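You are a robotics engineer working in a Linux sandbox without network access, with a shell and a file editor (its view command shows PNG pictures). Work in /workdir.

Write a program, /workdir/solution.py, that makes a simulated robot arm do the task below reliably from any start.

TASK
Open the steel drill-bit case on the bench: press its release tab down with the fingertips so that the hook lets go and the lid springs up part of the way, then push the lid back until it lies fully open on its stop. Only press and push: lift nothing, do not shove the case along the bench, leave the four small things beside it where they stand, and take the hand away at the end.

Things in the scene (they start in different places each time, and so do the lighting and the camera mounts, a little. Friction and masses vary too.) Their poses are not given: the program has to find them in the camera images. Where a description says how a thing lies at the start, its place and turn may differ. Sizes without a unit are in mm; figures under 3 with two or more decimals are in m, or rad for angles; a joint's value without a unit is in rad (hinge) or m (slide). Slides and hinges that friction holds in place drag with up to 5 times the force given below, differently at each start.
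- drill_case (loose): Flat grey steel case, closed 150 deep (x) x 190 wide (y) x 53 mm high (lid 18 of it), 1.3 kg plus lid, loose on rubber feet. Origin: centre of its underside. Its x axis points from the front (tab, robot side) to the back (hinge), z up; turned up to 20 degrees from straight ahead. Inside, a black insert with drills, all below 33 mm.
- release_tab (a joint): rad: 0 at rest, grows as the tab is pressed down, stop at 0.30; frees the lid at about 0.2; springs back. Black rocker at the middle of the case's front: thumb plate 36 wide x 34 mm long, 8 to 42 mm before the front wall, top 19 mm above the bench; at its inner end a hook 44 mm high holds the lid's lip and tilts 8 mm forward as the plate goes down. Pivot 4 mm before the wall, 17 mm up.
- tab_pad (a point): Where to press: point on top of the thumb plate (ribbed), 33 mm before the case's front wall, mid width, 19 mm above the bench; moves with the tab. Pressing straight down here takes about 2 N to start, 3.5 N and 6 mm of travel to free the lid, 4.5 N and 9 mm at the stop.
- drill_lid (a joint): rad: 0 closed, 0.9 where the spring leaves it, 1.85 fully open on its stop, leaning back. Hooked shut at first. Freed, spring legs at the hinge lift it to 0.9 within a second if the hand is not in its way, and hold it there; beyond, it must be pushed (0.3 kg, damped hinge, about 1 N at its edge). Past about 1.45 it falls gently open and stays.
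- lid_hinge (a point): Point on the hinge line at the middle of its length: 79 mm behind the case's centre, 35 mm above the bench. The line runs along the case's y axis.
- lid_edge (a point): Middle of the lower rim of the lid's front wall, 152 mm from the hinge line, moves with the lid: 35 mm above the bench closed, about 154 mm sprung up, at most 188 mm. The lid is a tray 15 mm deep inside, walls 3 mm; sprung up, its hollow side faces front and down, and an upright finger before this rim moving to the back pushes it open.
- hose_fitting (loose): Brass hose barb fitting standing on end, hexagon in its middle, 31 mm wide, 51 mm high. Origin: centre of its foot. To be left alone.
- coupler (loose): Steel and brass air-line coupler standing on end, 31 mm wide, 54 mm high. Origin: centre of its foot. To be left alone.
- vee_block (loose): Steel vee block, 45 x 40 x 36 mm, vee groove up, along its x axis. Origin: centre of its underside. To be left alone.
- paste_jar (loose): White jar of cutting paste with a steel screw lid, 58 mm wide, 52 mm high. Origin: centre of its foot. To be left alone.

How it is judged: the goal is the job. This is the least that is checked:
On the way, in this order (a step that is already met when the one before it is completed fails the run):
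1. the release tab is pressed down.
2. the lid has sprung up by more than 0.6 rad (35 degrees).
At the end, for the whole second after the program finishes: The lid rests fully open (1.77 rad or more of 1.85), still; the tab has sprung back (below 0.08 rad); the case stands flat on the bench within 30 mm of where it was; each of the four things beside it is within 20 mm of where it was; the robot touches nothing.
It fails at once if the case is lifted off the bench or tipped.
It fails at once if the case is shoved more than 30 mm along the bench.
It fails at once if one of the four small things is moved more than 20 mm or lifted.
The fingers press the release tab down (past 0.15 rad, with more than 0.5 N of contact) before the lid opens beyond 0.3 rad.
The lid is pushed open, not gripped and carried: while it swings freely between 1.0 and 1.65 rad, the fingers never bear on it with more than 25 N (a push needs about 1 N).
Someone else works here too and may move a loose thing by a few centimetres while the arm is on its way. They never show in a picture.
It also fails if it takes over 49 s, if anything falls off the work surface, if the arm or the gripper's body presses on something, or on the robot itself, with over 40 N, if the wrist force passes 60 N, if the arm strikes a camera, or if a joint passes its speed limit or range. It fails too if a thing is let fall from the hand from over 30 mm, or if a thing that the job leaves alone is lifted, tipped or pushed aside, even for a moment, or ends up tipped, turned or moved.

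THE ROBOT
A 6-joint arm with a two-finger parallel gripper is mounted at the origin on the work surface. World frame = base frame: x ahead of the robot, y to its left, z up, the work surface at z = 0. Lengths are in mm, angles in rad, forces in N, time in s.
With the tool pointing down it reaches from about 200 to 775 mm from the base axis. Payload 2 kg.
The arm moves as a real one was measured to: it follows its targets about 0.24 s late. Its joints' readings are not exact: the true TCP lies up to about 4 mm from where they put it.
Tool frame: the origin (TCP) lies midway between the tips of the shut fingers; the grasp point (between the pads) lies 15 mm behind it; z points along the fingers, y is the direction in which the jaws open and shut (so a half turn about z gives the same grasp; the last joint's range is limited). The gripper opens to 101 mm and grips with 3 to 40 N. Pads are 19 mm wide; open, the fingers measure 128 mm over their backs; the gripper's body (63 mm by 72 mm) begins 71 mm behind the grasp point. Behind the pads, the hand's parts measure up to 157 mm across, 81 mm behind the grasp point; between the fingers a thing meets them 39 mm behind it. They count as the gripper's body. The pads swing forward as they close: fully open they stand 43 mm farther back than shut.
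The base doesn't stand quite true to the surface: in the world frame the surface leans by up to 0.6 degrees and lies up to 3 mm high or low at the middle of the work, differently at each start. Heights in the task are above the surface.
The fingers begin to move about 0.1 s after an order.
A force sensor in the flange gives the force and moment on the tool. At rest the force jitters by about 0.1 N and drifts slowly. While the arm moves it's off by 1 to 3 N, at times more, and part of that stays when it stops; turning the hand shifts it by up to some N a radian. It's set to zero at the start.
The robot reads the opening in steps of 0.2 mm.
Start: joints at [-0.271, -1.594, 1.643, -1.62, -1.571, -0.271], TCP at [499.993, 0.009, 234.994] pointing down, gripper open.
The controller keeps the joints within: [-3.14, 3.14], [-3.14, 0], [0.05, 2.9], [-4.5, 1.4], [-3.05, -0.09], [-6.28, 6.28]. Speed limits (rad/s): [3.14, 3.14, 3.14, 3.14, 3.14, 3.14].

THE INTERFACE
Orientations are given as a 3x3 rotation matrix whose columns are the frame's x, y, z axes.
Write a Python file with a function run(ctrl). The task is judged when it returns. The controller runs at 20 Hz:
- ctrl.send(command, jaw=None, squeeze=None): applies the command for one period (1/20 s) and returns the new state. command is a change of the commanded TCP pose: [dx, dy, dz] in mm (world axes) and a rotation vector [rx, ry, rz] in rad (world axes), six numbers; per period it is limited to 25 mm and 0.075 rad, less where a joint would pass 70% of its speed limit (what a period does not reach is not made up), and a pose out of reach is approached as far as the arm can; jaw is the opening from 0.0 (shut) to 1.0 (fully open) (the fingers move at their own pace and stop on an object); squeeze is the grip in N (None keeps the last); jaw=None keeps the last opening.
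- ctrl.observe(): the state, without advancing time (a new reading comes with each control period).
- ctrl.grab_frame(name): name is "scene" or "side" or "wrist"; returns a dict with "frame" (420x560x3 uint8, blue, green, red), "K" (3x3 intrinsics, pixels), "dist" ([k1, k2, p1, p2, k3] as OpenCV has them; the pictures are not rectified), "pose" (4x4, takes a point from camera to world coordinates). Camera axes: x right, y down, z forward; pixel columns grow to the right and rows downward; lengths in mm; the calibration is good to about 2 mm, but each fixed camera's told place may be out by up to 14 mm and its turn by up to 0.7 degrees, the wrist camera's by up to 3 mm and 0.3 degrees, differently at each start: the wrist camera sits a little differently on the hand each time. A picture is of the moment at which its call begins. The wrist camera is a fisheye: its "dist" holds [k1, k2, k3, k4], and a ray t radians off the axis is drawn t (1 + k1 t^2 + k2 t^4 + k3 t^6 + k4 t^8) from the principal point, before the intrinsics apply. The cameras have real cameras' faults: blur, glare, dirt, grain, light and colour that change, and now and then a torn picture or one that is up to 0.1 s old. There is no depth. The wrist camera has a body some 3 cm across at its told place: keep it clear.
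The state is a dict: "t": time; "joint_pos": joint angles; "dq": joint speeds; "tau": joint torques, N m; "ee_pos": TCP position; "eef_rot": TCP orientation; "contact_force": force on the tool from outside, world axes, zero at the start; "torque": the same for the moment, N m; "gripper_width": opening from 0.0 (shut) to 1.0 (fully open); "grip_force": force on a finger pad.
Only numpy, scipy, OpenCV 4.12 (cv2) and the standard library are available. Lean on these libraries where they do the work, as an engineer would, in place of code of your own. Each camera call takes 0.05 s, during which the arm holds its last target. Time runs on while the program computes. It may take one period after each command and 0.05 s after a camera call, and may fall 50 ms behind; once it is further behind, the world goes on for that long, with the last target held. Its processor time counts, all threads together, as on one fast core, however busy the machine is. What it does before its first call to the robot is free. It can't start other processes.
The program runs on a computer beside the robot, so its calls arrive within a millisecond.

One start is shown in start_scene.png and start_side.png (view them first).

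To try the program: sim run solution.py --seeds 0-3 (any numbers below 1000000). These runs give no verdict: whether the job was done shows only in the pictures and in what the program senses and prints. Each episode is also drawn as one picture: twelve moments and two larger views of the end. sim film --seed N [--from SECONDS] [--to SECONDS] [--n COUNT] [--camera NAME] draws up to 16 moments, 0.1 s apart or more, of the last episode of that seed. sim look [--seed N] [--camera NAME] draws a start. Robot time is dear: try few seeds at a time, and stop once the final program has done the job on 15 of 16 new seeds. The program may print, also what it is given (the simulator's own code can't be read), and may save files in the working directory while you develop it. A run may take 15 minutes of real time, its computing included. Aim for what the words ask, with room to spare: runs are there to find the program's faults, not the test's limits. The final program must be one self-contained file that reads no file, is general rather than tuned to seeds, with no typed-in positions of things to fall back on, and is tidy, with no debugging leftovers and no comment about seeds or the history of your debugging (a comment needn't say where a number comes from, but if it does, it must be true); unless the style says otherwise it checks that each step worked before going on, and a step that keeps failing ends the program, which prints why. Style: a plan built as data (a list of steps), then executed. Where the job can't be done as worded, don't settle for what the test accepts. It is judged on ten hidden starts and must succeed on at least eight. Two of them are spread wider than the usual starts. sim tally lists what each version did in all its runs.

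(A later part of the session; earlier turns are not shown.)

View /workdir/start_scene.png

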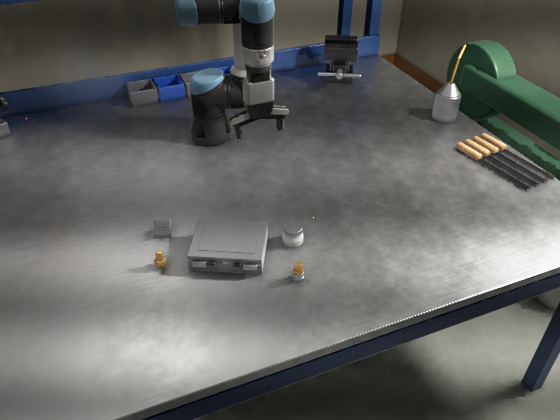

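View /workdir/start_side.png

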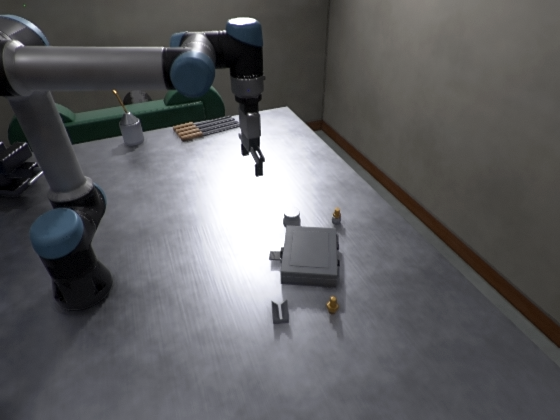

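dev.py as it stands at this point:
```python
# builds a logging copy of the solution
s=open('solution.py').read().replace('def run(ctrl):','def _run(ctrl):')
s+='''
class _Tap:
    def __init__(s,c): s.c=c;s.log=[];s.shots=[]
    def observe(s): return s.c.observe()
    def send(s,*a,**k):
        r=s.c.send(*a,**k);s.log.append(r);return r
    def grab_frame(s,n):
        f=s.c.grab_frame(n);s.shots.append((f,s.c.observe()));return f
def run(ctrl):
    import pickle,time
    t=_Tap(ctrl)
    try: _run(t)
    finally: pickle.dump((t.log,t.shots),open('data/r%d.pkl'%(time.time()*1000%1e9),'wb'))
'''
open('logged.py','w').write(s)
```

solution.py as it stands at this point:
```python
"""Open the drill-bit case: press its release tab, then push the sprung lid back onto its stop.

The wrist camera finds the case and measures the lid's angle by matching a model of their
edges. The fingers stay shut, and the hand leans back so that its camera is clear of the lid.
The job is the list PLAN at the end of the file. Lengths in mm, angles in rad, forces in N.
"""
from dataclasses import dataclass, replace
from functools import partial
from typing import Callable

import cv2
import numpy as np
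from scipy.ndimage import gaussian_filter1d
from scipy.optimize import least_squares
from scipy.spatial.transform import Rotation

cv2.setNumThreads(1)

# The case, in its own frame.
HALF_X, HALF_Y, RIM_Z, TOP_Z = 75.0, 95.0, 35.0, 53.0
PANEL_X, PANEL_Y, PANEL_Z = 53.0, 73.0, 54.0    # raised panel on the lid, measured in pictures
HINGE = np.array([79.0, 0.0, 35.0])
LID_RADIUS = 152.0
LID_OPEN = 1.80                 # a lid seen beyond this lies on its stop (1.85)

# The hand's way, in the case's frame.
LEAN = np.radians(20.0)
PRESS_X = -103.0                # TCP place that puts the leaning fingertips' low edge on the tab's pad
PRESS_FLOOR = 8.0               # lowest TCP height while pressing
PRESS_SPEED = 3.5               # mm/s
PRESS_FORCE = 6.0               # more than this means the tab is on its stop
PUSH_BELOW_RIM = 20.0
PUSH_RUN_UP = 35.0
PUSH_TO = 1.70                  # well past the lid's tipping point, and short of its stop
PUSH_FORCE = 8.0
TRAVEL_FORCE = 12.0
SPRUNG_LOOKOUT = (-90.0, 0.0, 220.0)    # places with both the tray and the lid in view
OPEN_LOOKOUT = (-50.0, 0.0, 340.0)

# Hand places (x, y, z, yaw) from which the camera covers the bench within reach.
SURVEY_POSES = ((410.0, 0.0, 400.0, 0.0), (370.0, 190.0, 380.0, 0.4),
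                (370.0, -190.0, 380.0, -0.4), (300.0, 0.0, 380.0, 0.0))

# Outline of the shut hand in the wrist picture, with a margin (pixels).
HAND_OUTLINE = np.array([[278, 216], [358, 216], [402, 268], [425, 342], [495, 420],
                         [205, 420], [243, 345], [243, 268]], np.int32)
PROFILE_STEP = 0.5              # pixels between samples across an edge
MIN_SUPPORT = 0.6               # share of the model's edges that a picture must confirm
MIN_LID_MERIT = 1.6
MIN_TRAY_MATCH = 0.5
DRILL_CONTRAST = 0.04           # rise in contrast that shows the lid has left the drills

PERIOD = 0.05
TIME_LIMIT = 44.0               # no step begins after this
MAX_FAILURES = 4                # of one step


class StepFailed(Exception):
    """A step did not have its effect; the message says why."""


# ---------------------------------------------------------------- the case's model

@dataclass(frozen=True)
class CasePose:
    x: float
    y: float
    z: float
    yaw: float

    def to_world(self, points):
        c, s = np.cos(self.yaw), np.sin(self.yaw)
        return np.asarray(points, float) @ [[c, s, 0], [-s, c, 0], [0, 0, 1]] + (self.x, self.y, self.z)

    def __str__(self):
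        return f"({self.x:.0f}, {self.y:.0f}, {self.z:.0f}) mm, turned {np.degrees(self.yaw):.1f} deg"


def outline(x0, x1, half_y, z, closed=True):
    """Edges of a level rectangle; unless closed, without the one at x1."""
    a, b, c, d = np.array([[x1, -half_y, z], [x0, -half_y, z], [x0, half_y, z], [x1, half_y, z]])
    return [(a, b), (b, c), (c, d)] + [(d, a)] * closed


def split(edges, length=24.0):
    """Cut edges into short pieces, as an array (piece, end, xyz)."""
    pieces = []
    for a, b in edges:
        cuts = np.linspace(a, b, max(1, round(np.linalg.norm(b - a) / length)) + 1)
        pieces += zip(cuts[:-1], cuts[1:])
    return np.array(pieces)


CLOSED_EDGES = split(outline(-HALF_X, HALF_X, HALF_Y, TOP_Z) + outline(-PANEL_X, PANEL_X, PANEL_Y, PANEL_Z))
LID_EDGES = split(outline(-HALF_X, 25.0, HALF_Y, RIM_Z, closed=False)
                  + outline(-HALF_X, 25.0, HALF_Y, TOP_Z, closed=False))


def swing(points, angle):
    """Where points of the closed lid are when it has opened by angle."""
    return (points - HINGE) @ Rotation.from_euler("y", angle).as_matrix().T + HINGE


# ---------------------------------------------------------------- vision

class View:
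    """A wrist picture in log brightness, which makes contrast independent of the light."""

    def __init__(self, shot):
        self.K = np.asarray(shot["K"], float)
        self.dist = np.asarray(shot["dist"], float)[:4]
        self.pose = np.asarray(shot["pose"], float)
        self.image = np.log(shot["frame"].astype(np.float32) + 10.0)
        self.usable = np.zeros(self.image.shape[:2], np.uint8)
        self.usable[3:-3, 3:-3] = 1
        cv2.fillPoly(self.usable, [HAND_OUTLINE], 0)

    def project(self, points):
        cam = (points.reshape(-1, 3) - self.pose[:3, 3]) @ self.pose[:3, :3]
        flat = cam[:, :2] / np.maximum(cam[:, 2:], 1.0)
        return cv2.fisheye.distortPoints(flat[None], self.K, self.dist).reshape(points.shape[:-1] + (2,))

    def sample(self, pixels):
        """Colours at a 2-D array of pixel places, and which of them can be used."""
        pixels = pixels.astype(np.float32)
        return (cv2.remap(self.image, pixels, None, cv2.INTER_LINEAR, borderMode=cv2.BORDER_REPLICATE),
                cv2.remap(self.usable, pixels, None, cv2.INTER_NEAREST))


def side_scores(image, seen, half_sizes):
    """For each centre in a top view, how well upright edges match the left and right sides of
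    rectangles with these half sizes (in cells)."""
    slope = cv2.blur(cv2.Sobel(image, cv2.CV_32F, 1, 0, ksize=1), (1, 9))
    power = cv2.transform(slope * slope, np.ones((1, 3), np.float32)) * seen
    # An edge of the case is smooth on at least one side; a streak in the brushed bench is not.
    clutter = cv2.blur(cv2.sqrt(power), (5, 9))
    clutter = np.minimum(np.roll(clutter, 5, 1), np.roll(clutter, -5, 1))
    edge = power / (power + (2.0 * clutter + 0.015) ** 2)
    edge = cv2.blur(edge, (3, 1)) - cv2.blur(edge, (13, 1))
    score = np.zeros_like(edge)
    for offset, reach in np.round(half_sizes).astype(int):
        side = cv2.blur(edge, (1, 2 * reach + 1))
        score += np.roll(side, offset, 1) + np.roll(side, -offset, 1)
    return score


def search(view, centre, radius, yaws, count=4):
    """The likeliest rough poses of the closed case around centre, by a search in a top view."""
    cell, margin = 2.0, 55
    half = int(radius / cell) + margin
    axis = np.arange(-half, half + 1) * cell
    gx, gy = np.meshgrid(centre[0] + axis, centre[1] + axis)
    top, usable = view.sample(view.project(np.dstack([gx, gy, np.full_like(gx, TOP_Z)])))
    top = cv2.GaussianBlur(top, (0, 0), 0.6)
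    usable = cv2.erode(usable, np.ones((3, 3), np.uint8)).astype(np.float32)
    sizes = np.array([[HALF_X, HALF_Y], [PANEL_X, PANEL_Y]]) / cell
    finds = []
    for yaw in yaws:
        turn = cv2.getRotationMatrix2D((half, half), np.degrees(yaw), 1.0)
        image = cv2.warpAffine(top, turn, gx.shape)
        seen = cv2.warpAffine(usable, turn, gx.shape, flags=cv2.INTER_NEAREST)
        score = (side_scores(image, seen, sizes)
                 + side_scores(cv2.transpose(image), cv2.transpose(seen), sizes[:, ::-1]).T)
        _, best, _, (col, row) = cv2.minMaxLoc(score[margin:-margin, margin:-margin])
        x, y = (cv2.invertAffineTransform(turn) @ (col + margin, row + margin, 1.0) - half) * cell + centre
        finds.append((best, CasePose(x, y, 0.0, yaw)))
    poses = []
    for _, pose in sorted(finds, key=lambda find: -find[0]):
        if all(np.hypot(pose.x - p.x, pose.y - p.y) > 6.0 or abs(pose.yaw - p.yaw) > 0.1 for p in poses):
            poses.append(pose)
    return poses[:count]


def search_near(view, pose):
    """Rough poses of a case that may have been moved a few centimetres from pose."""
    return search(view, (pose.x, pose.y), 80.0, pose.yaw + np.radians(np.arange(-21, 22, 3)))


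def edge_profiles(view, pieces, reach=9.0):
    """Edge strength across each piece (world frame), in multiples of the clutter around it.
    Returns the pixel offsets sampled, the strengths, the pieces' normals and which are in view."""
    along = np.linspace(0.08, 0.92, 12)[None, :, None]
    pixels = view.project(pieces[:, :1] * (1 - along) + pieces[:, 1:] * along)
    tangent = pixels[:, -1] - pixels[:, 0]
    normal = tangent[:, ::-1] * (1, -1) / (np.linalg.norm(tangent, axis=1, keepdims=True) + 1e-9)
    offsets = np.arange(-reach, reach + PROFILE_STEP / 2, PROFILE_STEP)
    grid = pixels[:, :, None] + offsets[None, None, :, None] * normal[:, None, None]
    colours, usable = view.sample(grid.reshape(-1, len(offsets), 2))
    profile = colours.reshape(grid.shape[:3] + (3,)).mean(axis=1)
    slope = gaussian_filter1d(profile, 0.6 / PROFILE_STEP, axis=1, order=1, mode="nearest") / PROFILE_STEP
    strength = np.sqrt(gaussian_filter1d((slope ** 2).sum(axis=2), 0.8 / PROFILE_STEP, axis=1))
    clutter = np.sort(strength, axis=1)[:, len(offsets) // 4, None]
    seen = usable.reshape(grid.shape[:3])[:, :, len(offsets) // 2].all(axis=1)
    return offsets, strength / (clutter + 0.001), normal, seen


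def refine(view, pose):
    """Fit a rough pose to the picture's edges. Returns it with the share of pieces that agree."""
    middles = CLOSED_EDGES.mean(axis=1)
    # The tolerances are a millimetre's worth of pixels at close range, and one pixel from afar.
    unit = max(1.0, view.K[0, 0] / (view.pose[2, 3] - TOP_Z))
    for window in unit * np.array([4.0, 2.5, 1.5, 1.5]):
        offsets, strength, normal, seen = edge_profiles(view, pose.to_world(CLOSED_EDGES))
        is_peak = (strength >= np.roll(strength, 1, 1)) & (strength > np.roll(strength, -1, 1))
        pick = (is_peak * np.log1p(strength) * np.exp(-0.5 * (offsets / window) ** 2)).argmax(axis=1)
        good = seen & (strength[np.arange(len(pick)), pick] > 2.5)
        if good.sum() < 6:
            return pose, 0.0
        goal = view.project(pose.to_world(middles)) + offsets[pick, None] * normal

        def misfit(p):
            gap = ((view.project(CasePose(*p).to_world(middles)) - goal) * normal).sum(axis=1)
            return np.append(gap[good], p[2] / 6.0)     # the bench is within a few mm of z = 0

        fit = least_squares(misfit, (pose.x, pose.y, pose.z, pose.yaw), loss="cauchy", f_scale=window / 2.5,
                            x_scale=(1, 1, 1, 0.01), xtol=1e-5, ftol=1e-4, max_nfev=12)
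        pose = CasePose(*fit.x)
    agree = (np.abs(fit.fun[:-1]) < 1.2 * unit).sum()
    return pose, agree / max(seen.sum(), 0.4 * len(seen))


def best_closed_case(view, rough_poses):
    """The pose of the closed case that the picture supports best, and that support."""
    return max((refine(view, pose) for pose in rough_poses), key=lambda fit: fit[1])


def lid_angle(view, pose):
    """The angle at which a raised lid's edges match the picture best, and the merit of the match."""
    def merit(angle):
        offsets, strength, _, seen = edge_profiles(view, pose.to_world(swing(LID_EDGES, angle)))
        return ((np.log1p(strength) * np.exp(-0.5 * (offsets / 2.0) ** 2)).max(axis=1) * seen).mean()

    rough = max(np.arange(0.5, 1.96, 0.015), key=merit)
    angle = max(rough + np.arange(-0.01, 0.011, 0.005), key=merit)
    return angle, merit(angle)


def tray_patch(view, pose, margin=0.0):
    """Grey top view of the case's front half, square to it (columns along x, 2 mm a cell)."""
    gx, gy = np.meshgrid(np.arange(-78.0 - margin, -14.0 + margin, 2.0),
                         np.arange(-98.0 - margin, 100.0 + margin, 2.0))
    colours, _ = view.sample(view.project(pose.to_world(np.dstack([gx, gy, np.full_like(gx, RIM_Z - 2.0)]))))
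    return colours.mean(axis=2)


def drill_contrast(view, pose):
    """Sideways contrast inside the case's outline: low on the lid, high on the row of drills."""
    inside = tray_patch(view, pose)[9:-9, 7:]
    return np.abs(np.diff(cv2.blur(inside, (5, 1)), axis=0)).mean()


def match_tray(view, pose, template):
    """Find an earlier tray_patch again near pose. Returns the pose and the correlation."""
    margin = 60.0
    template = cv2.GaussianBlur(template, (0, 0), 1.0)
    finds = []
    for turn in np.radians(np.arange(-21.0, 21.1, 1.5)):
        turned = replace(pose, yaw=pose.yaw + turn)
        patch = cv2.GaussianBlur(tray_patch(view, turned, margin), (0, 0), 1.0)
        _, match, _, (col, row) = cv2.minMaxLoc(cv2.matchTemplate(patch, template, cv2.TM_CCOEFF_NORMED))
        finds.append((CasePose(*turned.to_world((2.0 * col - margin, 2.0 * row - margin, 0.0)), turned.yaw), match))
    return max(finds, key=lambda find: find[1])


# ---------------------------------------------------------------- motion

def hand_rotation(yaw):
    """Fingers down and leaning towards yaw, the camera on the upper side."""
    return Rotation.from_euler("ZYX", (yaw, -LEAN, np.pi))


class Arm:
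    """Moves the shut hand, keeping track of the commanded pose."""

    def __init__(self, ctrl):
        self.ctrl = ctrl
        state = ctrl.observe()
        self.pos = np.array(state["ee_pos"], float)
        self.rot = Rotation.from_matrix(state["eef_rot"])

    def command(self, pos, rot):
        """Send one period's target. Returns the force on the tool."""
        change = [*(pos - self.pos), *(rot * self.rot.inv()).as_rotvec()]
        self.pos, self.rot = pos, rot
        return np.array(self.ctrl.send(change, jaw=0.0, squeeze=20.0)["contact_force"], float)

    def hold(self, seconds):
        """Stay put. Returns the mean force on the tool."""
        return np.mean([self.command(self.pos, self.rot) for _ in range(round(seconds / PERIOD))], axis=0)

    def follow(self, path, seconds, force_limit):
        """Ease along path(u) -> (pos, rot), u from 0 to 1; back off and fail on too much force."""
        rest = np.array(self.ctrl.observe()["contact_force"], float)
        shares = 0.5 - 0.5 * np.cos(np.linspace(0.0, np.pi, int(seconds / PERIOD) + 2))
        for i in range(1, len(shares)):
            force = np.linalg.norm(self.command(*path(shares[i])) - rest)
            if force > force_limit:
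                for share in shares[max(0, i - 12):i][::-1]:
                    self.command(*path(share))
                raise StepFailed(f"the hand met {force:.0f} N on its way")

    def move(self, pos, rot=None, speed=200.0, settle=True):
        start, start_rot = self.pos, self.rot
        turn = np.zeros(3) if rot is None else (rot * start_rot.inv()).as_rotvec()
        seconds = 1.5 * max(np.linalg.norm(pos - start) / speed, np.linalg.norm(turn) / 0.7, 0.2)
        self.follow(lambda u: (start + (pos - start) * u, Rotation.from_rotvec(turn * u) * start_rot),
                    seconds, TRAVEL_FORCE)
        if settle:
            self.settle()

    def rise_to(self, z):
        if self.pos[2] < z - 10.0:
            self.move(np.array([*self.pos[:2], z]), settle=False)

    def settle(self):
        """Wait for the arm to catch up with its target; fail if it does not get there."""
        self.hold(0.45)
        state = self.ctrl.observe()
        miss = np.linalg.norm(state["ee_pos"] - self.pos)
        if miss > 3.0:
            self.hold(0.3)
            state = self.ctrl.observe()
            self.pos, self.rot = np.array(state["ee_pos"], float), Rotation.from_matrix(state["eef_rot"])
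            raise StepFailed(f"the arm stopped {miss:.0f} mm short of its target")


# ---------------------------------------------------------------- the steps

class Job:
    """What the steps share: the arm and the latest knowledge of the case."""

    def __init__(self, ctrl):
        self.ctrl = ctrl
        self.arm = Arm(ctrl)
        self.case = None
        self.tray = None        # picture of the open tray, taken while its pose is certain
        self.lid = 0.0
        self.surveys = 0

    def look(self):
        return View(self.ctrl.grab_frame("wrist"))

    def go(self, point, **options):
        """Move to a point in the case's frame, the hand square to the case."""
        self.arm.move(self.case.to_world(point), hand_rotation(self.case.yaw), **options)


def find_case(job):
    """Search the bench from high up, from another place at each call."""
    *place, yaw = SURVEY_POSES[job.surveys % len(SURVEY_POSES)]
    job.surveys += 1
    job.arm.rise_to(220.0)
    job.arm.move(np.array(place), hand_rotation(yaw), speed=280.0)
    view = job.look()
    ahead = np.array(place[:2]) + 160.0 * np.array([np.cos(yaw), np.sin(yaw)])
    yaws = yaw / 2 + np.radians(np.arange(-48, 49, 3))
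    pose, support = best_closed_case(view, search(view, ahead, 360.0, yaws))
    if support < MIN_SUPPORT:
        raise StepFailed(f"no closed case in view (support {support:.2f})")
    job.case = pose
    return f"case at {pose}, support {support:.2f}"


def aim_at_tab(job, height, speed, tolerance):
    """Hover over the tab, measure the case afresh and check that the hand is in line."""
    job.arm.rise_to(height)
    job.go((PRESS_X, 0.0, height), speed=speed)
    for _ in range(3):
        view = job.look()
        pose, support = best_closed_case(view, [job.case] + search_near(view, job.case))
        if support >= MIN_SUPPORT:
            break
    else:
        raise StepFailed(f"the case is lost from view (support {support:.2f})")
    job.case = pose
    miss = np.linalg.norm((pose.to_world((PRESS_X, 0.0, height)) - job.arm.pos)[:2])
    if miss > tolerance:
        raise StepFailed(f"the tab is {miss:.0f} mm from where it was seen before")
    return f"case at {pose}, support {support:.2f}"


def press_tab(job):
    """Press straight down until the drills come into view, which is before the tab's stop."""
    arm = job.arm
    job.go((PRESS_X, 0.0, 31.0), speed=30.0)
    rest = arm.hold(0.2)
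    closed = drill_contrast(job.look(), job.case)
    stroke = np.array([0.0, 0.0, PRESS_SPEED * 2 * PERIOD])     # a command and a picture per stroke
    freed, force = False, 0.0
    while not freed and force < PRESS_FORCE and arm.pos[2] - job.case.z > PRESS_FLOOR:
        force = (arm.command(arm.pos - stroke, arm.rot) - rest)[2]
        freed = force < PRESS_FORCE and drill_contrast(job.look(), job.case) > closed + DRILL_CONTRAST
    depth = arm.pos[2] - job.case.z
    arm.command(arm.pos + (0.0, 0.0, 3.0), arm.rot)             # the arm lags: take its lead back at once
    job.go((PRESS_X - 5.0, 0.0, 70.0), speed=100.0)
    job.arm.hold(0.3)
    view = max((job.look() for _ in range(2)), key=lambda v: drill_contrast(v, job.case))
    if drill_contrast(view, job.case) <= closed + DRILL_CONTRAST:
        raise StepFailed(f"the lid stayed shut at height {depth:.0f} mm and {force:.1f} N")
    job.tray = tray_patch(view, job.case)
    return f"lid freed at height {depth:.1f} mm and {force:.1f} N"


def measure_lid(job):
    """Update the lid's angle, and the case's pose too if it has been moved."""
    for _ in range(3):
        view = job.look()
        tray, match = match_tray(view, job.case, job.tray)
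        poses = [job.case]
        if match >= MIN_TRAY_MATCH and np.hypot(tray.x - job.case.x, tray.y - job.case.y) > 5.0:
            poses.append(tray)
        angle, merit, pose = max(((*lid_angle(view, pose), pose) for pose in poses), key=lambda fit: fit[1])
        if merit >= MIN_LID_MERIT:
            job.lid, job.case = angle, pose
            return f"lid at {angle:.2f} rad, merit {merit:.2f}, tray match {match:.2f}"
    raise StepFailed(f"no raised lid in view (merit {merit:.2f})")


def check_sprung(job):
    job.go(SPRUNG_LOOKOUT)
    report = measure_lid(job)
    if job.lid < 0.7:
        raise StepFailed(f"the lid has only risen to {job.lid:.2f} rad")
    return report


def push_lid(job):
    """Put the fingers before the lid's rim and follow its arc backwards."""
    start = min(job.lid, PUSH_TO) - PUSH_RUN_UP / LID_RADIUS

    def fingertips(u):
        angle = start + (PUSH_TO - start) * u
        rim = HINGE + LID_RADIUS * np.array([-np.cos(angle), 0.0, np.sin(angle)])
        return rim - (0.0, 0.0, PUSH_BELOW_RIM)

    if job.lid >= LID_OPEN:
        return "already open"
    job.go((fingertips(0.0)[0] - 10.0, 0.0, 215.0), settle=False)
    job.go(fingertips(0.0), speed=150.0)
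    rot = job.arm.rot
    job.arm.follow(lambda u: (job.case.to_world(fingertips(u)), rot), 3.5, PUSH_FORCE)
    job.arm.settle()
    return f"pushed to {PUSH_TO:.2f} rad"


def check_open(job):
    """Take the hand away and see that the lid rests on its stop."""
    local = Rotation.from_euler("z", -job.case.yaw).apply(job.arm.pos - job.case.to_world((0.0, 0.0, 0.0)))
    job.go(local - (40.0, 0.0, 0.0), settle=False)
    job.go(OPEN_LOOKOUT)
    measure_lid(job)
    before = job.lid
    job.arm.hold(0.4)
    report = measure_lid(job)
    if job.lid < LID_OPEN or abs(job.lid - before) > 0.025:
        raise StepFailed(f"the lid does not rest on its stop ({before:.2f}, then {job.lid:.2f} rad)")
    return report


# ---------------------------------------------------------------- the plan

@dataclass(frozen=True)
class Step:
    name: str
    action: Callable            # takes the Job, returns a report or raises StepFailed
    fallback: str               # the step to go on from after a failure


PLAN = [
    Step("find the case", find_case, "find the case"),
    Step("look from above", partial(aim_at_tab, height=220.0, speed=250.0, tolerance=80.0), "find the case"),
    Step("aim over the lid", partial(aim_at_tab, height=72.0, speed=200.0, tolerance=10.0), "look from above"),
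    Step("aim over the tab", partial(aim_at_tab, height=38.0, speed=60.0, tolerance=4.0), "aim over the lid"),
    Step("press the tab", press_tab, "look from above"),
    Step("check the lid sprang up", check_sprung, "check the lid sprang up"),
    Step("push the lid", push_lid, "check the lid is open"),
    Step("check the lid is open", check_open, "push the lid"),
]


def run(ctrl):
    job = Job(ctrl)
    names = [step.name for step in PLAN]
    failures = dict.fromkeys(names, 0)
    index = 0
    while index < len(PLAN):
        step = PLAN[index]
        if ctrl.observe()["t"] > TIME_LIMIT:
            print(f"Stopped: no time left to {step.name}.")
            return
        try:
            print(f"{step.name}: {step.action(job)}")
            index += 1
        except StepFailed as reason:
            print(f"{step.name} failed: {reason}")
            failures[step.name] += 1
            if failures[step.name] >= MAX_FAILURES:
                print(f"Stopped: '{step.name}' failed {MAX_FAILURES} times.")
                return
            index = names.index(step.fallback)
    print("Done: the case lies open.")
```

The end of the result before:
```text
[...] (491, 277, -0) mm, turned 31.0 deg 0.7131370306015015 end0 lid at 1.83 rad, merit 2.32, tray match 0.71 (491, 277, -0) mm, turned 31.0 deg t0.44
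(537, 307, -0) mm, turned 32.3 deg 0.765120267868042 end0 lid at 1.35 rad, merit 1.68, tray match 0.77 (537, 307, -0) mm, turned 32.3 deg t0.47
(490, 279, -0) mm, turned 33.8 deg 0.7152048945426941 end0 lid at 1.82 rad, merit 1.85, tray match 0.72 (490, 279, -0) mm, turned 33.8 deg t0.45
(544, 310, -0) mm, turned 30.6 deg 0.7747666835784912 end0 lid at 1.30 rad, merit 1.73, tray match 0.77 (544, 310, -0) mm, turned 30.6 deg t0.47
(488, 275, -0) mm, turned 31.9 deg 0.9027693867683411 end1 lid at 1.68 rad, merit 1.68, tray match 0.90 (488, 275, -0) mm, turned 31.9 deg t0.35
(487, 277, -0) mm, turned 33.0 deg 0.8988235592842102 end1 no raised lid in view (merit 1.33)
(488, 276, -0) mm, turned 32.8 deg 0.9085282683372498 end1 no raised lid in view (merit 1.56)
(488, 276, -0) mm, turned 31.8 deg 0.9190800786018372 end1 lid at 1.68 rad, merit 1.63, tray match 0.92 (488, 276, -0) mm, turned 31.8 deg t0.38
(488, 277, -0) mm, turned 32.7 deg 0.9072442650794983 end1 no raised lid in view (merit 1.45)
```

```bash
cd /workdir; sed -i 's/MIN_TRAY_MATCH = 0.5/MIN_TRAY_MATCH = 0.7/' solution.py; python3 dev.py; sim run logged.py --seeds 26-29
```

```text
seed 26: ran (26.35 s, 1.0 s of it while the program computed)
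  peaks (forces smoothed over 0.04 s; joint_speed as a share of its limit): {'wrist_N': 3.01, 'joint_speed': 0.2}
  printed:
    find the case: case at (594, -153, -10) mm, turned 1.5 deg, support 0.98
    look from above: case at (594, -151, -4) mm, turned 1.6 deg, support 0.90
    aim over the lid: case at (595, -152, -2) mm, turned 1.4 deg, support 1.00
    aim over the tab: case at (595, -152, -2) mm, turned 1.4 deg, support 1.00
    press the tab: lid freed at height 15.9 mm and 3.6 N
    check the lid sprang up: lid at 0.89 rad, merit 2.36, tray match 0.96
    push the lid: pushed to 1.70 rad
    check the lid is open: lid at 1.85 rad, merit 2.31, tray match 0.91
    Done: the case lies open.
seed 27: ran (26.1 s, 1.05 s of it while the program computed)
  peaks (forces smoothed over 0.04 s; joint_speed as a share of its limit): {'wrist_N': 3.21, 'joint_speed': 0.2}
  printed:
    find the case: case at (608, -162, -4) mm, turned 2.2 deg, support 0.81
    look from above: case at (608, -160, -2) mm, turned 2.2 deg, support 0.94
    aim over the lid: case at (607, -160, -1) mm, turned 2.5 deg, support 1.00
    aim over the tab: case at (607, -160, -1) mm, turned 2.5 deg, support 1.00
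    press the tab: lid freed at height 17.0 mm and 2.1 N
    check the lid sprang up: lid at 0.89 rad, merit 2.52, tray match 0.91
    push the lid: pushed to 1.70 rad
    check the lid is open: lid at 1.85 rad, merit 2.48, tray match 0.88
    Done: the case lies open.
seed 28: ran (26.52 s, 1.02 s of it while the program computed)
  peaks (forces smoothed over 0.04 s; joint_speed as a share of its limit): {'wrist_N': 3.41, 'joint_speed': 0.2}
  printed:
    find the case: case at (604, 248, -1) mm, turned -2.1 deg, support 0.90
    look from above: case at (601, 244, 1) mm, turned -2.1 deg, support 0.98
    aim over the lid: case at (600, 244, 2) mm, turned -2.0 deg, support 1.00
    aim over the tab: case at (600, 244, 2) mm, turned -2.0 deg, support 1.00
    press the tab: lid freed at height 16.6 mm and 4.1 N
    check the lid sprang up: lid at 0.89 rad, merit 2.44, tray match 0.68
    push the lid: pushed to 1.70 rad
    check the lid is open: lid at 1.85 rad, merit 2.06, tray match 0.80
    Done: the case lies open.
seed 29: ran (26.38 s, 0.93 s of it while the program computed)
  peaks (forces smoothed over 0.04 s; joint_speed as a share of its limit): {'wrist_N': 3.05, 'joint_speed': 0.25}
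  printed:
    find the case: case at (570, 34, -2) mm, turned -18.7 deg, support 0.83
    look from above: case at (569, 32, -1) mm, turned -18.9 deg, support 0.92
    aim over the lid: case at (569, 32, 1) mm, turned -19.0 deg, support 1.00
    aim over the tab: case at (569, 31, 1) mm, turned -18.7 deg, support 1.00
    press the tab: lid freed at height 14.5 mm and 2.8 N
    check the lid sprang up: lid at 0.89 rad, merit 2.02, tray match 0.94
    push the lid: pushed to 1.70 rad
    check the lid is open: lid at 1.85 rad, merit 1.80, tray match 0.89
    Done: the case lies open.
seed 26 drawn, picture: /workdir/pics/film_10_26.png
seed 27 drawn, picture: /workdir/pics/film_10_27.png
seed 28 drawn, picture: /workdir/pics/film_10_28.png
seed 29 drawn, picture: /workdir/pics/film_10_29.png
4 run
```

View /workdir/pics/film_10_28.png

```bash
cd /workdir; cat > a3.py <<'E'
import pickle,glob,cv2,numpy as np,os,sys
rows=[]
for p in sorted(glob.glob('data/r*'),key=os.path.getmtime)[-int(sys.argv[1]):]:
    log,sh=pickle.load(open(p,'rb'))
    i=int(np.argmin([s['ee_pos'][2] for f,s in sh]))
    rows.append(np.hstack([sh[k][0]['frame'] for k in (0,i,-3,-1)]))
cv2.imwrite('m.png',np.vstack(rows))
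E
python3 a3.py 4
```

View /workdir/m.png

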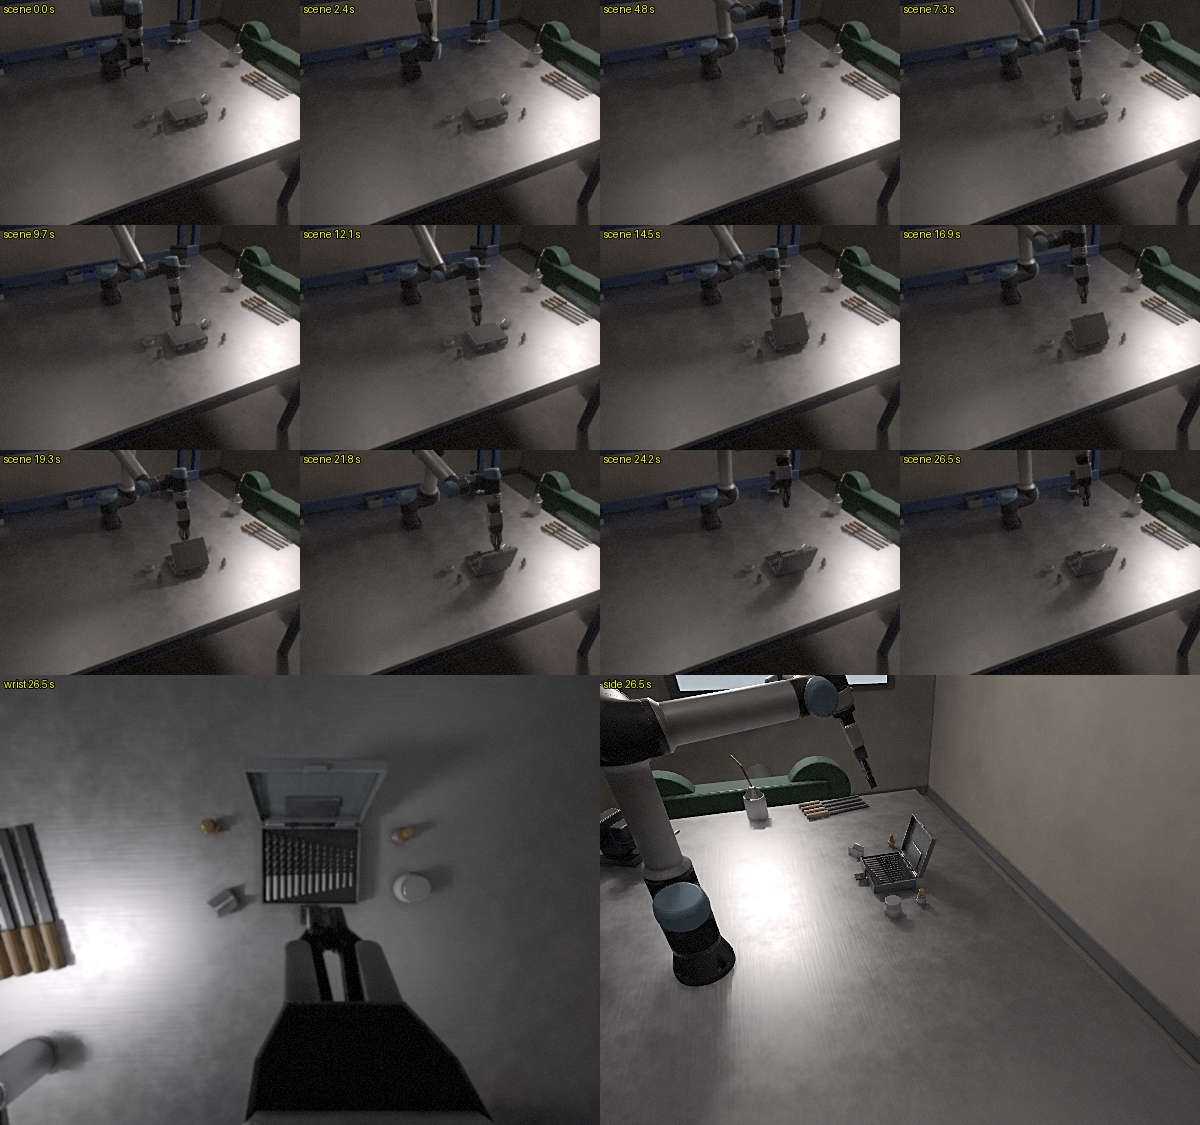

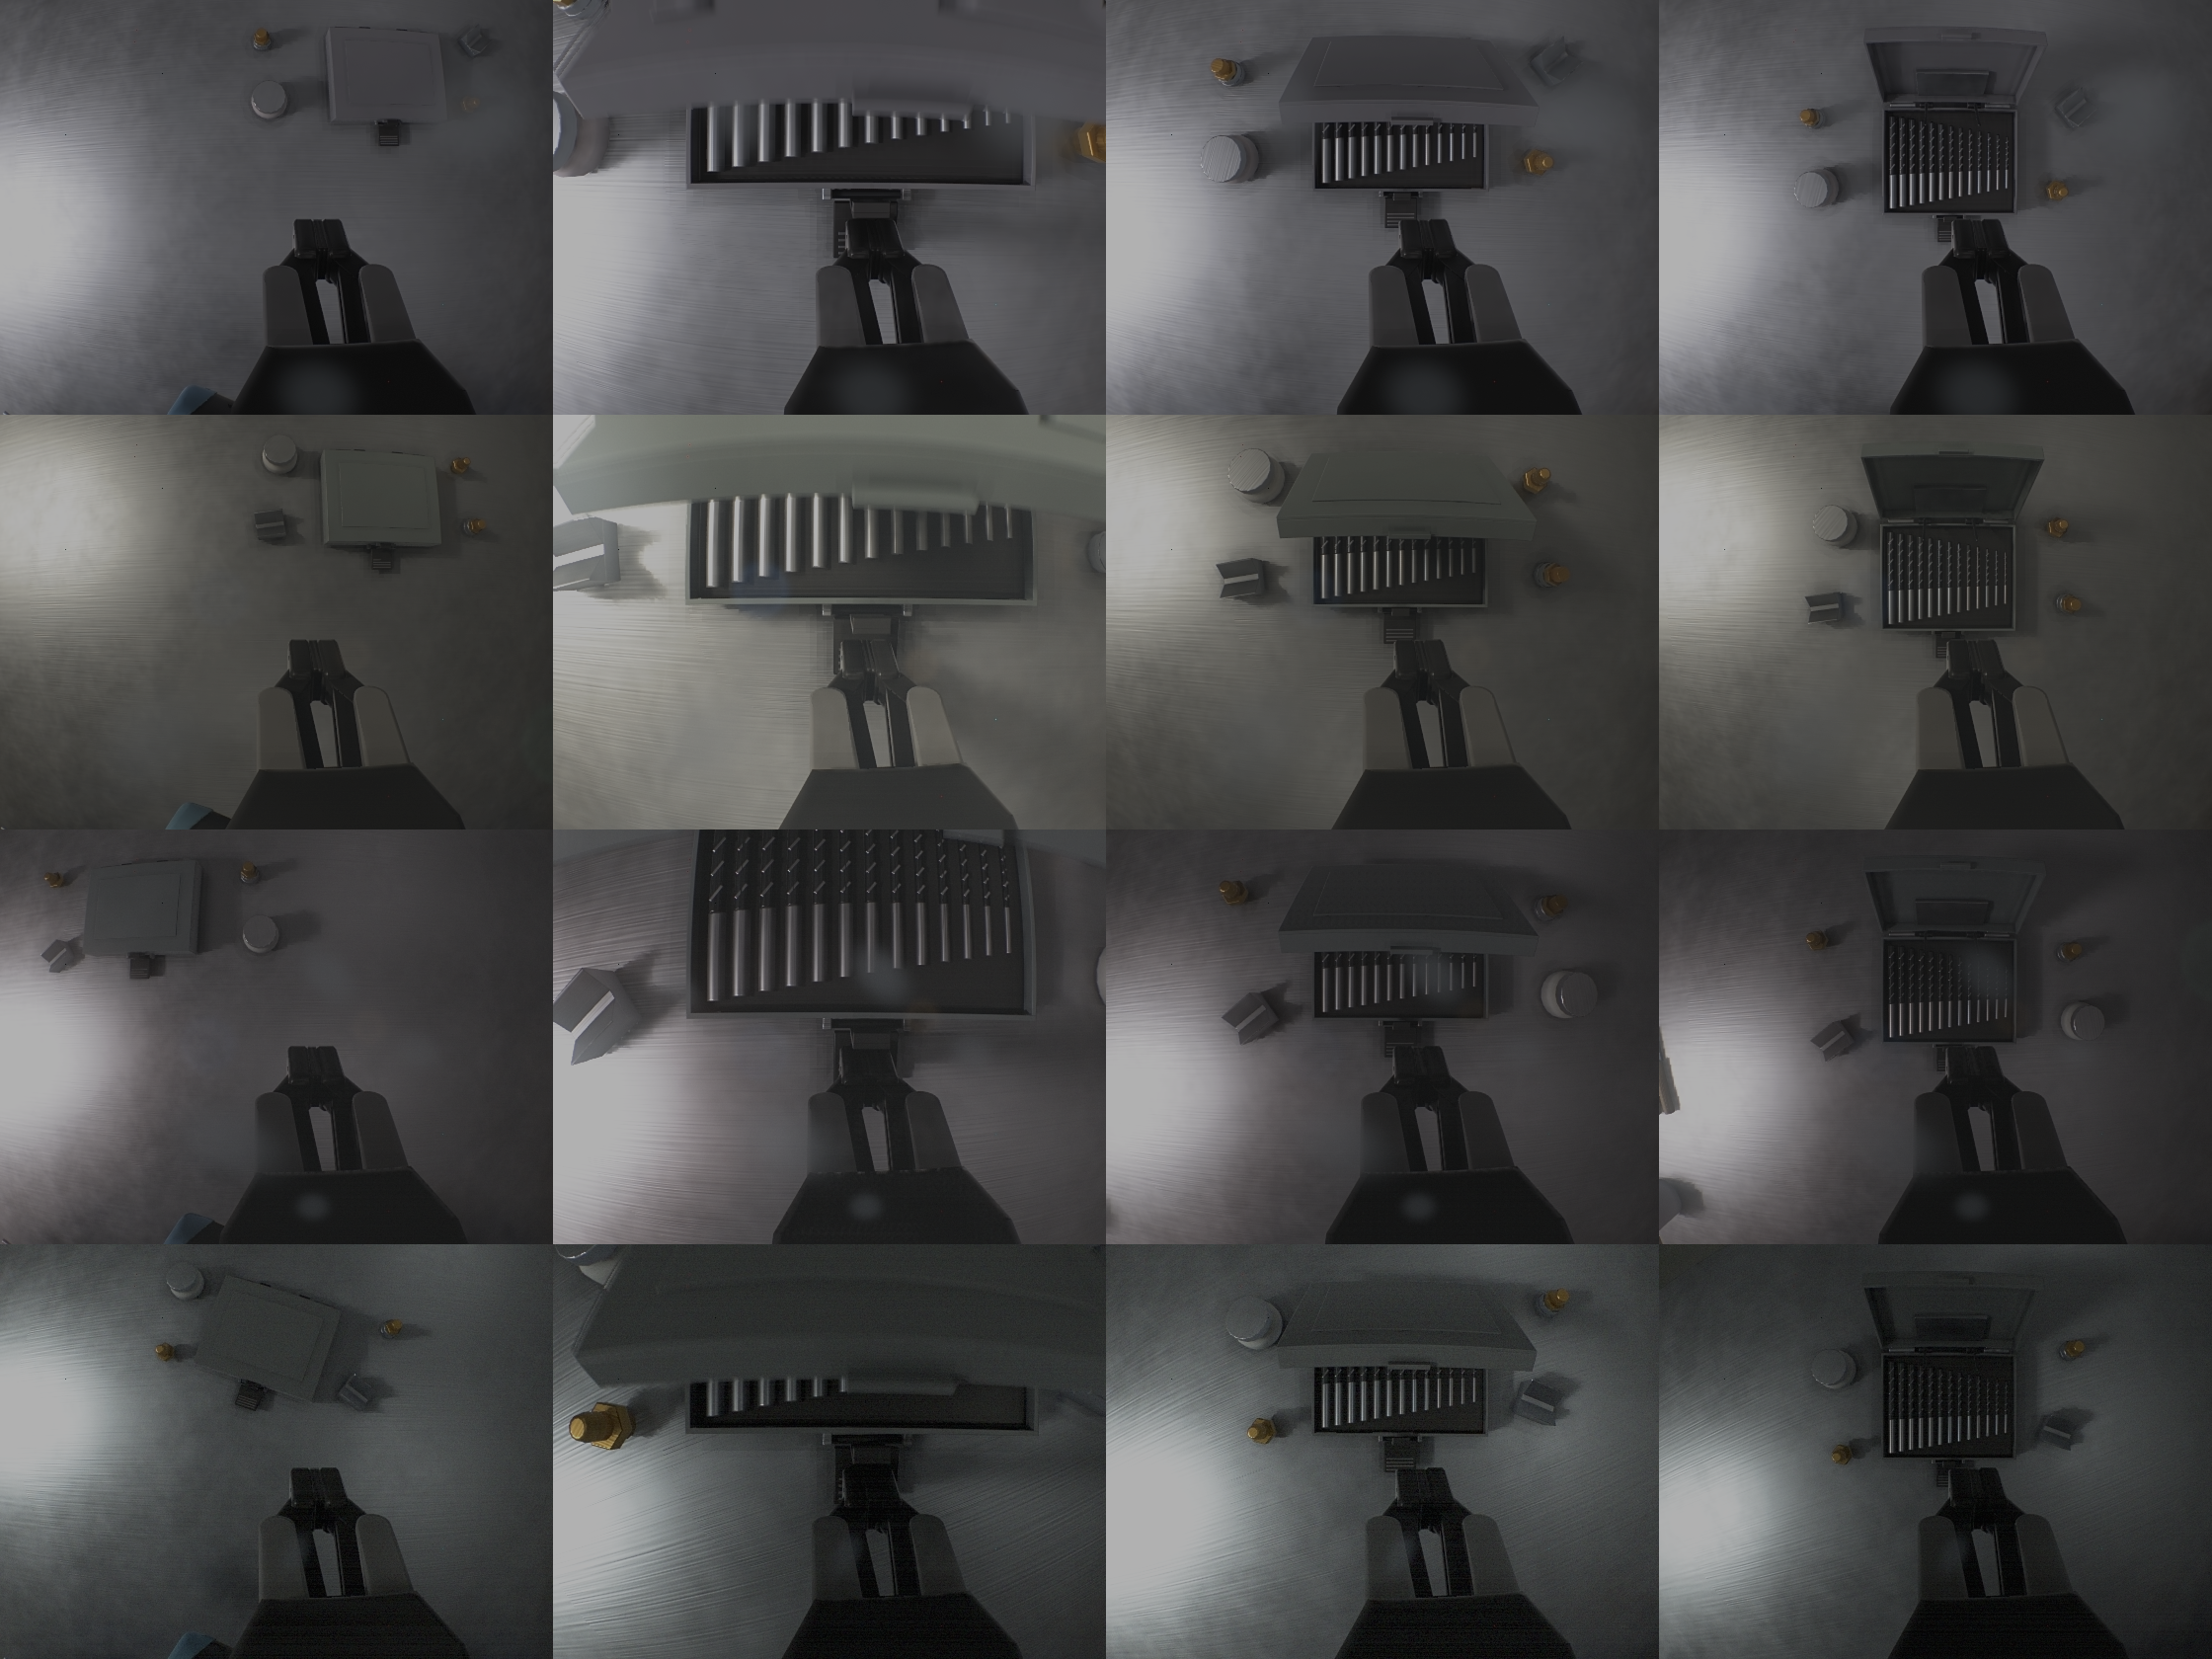

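```bash
cd /workdir; cat > t3.py <<'E'
import pickle,glob,os
from solution import *
rng=np.random.default_rng(0)
def curve(view,pose):
    A=np.arange(.5,1.96,.015);m=[]
    for angle in A:
        o,st,_,seen=edge_profiles(view,pose.to_world(swing(LID_EDGES,angle)))
        m.append(((np.log1p(st)*np.exp(-.5*(o/2)**2)).max(1)*seen).mean())
    m=np.array(m);a=A[m.argmax()]
    return '%.2f best %.2f med %.2f 2nd %.2f'%(a,m.max(),np.median(m),m[abs(A-a)>.06].max())
for p in sorted(glob.glob('data/r*'),key=os.path.getmtime):
    log,sh=pickle.load(open(p,'rb'))
    v=View(sh[0][0]);c,_=best_closed_case(v,search(v,(570,0),360,np.radians(np.arange(-48,49,3))))
    for k in (1,2,3): v=View(sh[k][0]);c,_=best_closed_case(v,[c]+search_near(v,c))
    print(c)
    print('  closed',curve(View(sh[1][0]),c))
    for k in (-3,-1):
        f=sh[k][0];print('  ',curve(View(f),c),'| noisy',curve(View(dict(f,frame=np.clip(cv2.GaussianBlur(f['frame'],(0,0),1)+rng.normal(0,4,f['frame'].shape),0,255))),c),'| wrong',curve(View(f),replace(c,y=c.y+25,x=c.x+10)))
    f=sh[0][0];v=View(dict(f,frame=np.clip(cv2.GaussianBlur(f['frame'],(0,0),1)+rng.normal(0,4,f['frame'].shape),0,255)))
    print('  noisy survey',*best_closed_case(v,search(v,(570,0),360,np.radians(np.arange(-48,49,3)))))
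    print('  ',np.round([drill_contrast(View(f),c) for f,s in sh[4:-3]][-14:],3))
E
OMP_NUM_THREADS=1 python3 t3.py
```

```text
(607, -160, -1) mm, turned 2.5 deg
  closed 1.12 best 1.44 med 0.71 2nd 1.28
   0.89 best 2.52 med 0.87 2nd 1.61 | noisy 0.89 best 1.58 med 0.79 2nd 1.14 | wrong 0.82 best 2.00 med 0.82 2nd 1.57
   1.85 best 2.48 med 1.13 2nd 1.63 | noisy 1.85 best 1.65 med 0.90 2nd 1.23 | wrong 1.76 best 1.71 med 1.11 2nd 1.33
  noisy survey (599, -151, 17) mm, turned 1.7 deg 0.4375
   [0.003 0.003 0.003 0.003 0.003 0.003 0.003 0.003 0.003 0.003 0.004 0.148
 0.298 0.297]
(595, -152, -2) mm, turned 1.4 deg
  closed 1.21 best 1.40 med 0.73 2nd 1.37
   0.89 best 2.36 med 0.84 2nd 1.63 | noisy 0.89 best 1.47 med 0.76 2nd 1.14 | wrong 0.82 best 1.82 med 0.87 2nd 1.49
   1.85 best 2.31 med 1.09 2nd 2.09 | noisy 1.85 best 1.62 med 0.90 2nd 1.58 | wrong 1.78 best 1.60 med 1.15 2nd 1.48
  noisy survey (586, -143, 11) mm, turned 1.2 deg 0.3958333333333333
   [0.003 0.003 0.003 0.003 0.003 0.003 0.003 0.003 0.003 0.003 0.023 0.167
 0.247 0.247]
(600, 244, 2) mm, turned -2.0 deg
  closed 1.22 best 1.33 med 0.77 2nd 1.30
   0.89 best 2.44 med 0.90 2nd 1.48 | noisy 0.89 best 1.61 med 0.79 2nd 1.13 | wrong 0.83 best 1.83 med 0.87 2nd 1.44
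   1.85 best 2.06 med 1.06 2nd 1.57 | noisy 1.85 best 1.23 med 0.87 2nd 1.08 | wrong 1.30 best 1.50 med 1.04 2nd 1.39
  noisy survey (602, 247, -0) mm, turned -1.6 deg 0.4583333333333333
   [0.005 0.005 0.005 0.005 0.005 0.005 0.005 0.005 0.005 0.008 0.016 0.2
 0.195 0.196]
(569, 31, 1) mm, turned -18.7 deg
  closed 1.10 best 1.22 med 0.78 2nd 1.18
   0.89 best 2.02 med 0.91 2nd 1.39 | noisy 0.89 best 1.64 med 0.82 2nd 1.18 | wrong 0.88 best 1.56 med 0.88 2nd 1.32
   1.85 best 1.79 med 1.01 2nd 1.39 | noisy 1.85 best 1.33 med 0.91 2nd 1.12 | wrong 1.84 best 1.36 med 1.06 2nd 1.22
  noisy survey (570, 34, -1) mm, turned -18.6 deg 0.4791666666666667
   [0.014 0.014 0.014 0.014 0.014 0.013 0.013 0.013 0.013 0.015 0.04  0.071
 0.305 0.302]
```

```bash
cd /workdir; cat > ed.py <<'E'
s=open('solution.py').read()
def rep(a,b):
    global s
    assert s.count(a)==1,a
    s=s.replace(a,b)
def between(a,b,new):
    global s
    i=s.index(a);j=s.index(b,i);s=s[:i]+new+s[j:]
rep("MIN_LID_MERIT = 1.6","MIN_SURVEY_SUPPORT = 0.35       # enough to go and have a closer look\nMIN_LID_MERIT = 1.4")
rep("TIME_LIMIT = 44.0               # no step begins after this","TIME_LIMIT = 48.0")
rep("TRAVEL_FORCE = 12.0\n","TRAVEL_FORCE = 12.0\nSAFE_HEIGHT = 220.0             # above the lid at any angle\nREACH = (250.0, 800.0)          # of the leaning hand from the base axis\n")
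between("    def look(self):","    def go(",'''    def look(self, frames=4):
        """The median of several frames, which thins out grain and drops a torn one."""
        shots = [self.ctrl.grab_frame("wrist") for _ in range(frames)]
        if frames == 1:
            return View(shots[0])
        return View({**shots[-1], "frame": np.median([shot["frame"] for shot in shots], axis=0)})

''')
rep("job.arm.rise_to(220.0)","job.arm.rise_to(SAFE_HEIGHT)")
rep('''    if support < MIN_SUPPORT:
        raise StepFailed(f"no closed case in view (support {support:.2f})")
''','''    if support < MIN_SURVEY_SUPPORT:
        raise StepFailed(f"no closed case in view (support {support:.2f})")
    if not REACH[0] < np.linalg.norm(pose.to_world((PRESS_X, 0.0, 0.0))) < REACH[1]:
        raise StepFailed(f"the likeliest case is out of reach, at {pose}")
''')
rep("    for _ in range(3):\n        view = job.look()\n        pose,","    for _ in range(2):\n        view = job.look()\n        pose,")
rep("    for _ in range(3):\n        view = job.look()\n        tray,","    for _ in range(2):\n        view = job.look()\n        tray,")
rep("    closed = drill_contrast(job.look(), job.case)\n","    open_contrast = min(drill_contrast(job.look(1), job.case) for _ in range(2)) + DRILL_CONTRAST\n")
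rep("drill_contrast(job.look(), job.case) > closed + DRILL_CONTRAST","drill_contrast(job.look(1), job.case) > open_contrast")
between("    arm.command(arm.pos + (0.0, 0.0, 3.0)","        raise StepFailed(f\"the lid stayed",'''    for _ in range(5):                                          # let go at once, as the arm lags
        arm.command(arm.pos + (0.0, 0.0, 3.0), arm.rot)
    arm.hold(0.2)
    job.go((PRESS_X - 5.0, 0.0, 70.0), speed=100.0)
    view = job.look()
    if drill_contrast(view, job.case) <= open_contrast:
''')
rep("    job.go((fingertips(0.0)[0] - 10.0, 0.0, 215.0)","    job.go((fingertips(0.0)[0] - 10.0, 0.0, SAFE_HEIGHT)")
between("    local = Rotation","    job.go(OPEN_LOOKOUT)","    withdraw(job)\n")
rep("    job.arm.hold(0.4)\n    report","    report")
rep("def check_open(job):",'''def withdraw(job):
    """Back the hand away from the lid's side, then lift it."""
    forward = np.array([*job.arm.rot.as_matrix()[:2, 0], 0.0])
    if job.arm.pos[2] < SAFE_HEIGHT - 20.0:
        job.arm.move(job.arm.pos - 40.0 * forward + (0.0, 0.0, 10.0), settle=False)
        job.arm.rise_to(SAFE_HEIGHT)


def check_open(job):''')
i=s.index("    fallback: str")
s=s[:i]+'''    seconds: float              # time to allow for it
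    fallback: str               # the step to go on from after a failure


PLAN = [
    Step("find the case", find_case, 5.0, "find the case"),
    Step("look from above", partial(aim_at_tab, height=SAFE_HEIGHT, speed=250.0, tolerance=80.0),
         4.0, "find the case"),
    Step("aim over the lid", partial(aim_at_tab, height=72.0, speed=200.0, tolerance=10.0),
         3.0, "look from above"),
    Step("aim over the tab", partial(aim_at_tab, height=38.0, speed=60.0, tolerance=4.0),
         3.0, "aim over the lid"),
    Step("press the tab", press_tab, 9.0, "look from above"),
    Step("check the lid sprang up", check_sprung, 3.0, "check the lid sprang up"),
    Step("push the lid", push_lid, 6.5, "check the lid is open"),
    Step("check the lid is open", check_open, 4.5, "push the lid"),
]


def execute(plan, job):
    """Run the plan. Returns None when it is done, otherwise the reason for giving up."""
    names = [step.name for step in plan]
    failures = dict.fromkeys(names, 0)
    index = 0
    while index < len(plan):
        step = plan[index]
        if job.ctrl.observe()["t"] + step.seconds > TIME_LIMIT:
            return f"no time left to {step.name}"
        try:
            print(f"{step.name}: {step.action(job)}")
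            index += 1
        except StepFailed as reason:
            print(f"{step.name} failed: {reason}")
            failures[step.name] += 1
            if failures[step.name] >= MAX_FAILURES:
                return f"'{step.name}' failed {MAX_FAILURES} times: {reason}"
            index = names.index(step.fallback)
    return None


def run(ctrl):
    job = Job(ctrl)
    reason = execute(PLAN, job)
    if reason is None:
        print("Done: the case lies open.")
        return
    print(f"Stopped: {reason}.")
    try:
        withdraw(job)
    except StepFailed as blocked:
        print(f"Could not withdraw: {blocked}.")
'''
open('solution.py','w').write(s)
E
python3 ed.py; python3 dev.py
# fault injection: falsify the believed pose at three points, as if the case had been moved
python3 - <<'E'
s=open('logged.py').read()
s+='''
def _wrap(i,dx,dy,dyaw):
    st=PLAN[i];done=[]
    def act(job):
        r=st.action(job)
        if not done:
            done.append(1);job.case=replace(job.case,x=job.case.x+dx,y=job.case.y+dy,yaw=job.case.yaw+dyaw);print("INJECT")
        return r+" t=%.1f"%job.ctrl.observe()["t"]
    PLAN[i]=replace(st,action=act)
_wrap(1,30,-25,.1);_wrap(3,-35,0,0);_wrap(4,-25,25,-.1);_wrap(7,0,0,0)
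'''
open('inject.py','w').write(s)
E
sim run inject.py --seeds 14
```

```text
seed 14: stopped at 44.96 s: the program stopped with an error, or used up its computing time (44.96 s, 1.41 s of it while the program computed)
  peaks (forces smoothed over 0.04 s; joint_speed as a share of its limit): {'wrist_N': 3.21, 'joint_speed': 0.27}
  printed:
    Traceback (most recent call last):
      File "/workdir/inject.py", line 545, in run
        finally: pickle.dump((t.log,t.shots),open('data/r%d.pkl'%(time.time()*1000%1e9),'wb'))
                 ~~~~~~~~~~~^^^^^^^^^^^^^^^^^^^^^^^^^^^^^^^^^^^^^^^^^^^^^^^^^^^^^^^^^^^^^^^^^^
    OSError: [Errno 27] File too large
    find the case: case at (511, -162, -6) mm, turned 21.1 deg, support 0.98
    INJECT
    look from above: case at (511, -161, -2) mm, turned 21.1 deg, support 0.92 t=4.6
    aim over the lid failed: the tab is 48 mm from where it was seen before
    look from above: case at (511, -160, -1) mm, turned 20.9 deg, support 0.90 t=8.7
    aim over the lid: case at (511, -161, -1) mm, turned 21.1 deg, support 1.00
    INJECT
    aim over the tab: case at (511, -161, -1) mm, turned 21.1 deg, support 1.00 t=12.2
    press the tab failed: the lid stayed shut at height 8 mm and 1.4 N
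    look from above: case at (512, -161, -2) mm, turned 21.1 deg, support 0.96 t=25.5
    aim over the lid: case at (511, -161, -1) mm, turned 21.1 deg, support 1.00
    aim over the tab: case at (511, -162, -1) mm, turned 21.1 deg, support 1.00 t=29.0
    INJECT
    press the tab: lid freed at height 15.9 mm and 3.1 N t=36.2
    check the lid sprang up: lid at 0.90 rad, merit 2.45, tray match 0.95
    push the lid: pushed to 1.70 rad
    Stopped: no time left to check the lid is open.
seed 14 drawn, picture: /workdir/pics/film_11_14.png
1 run
```

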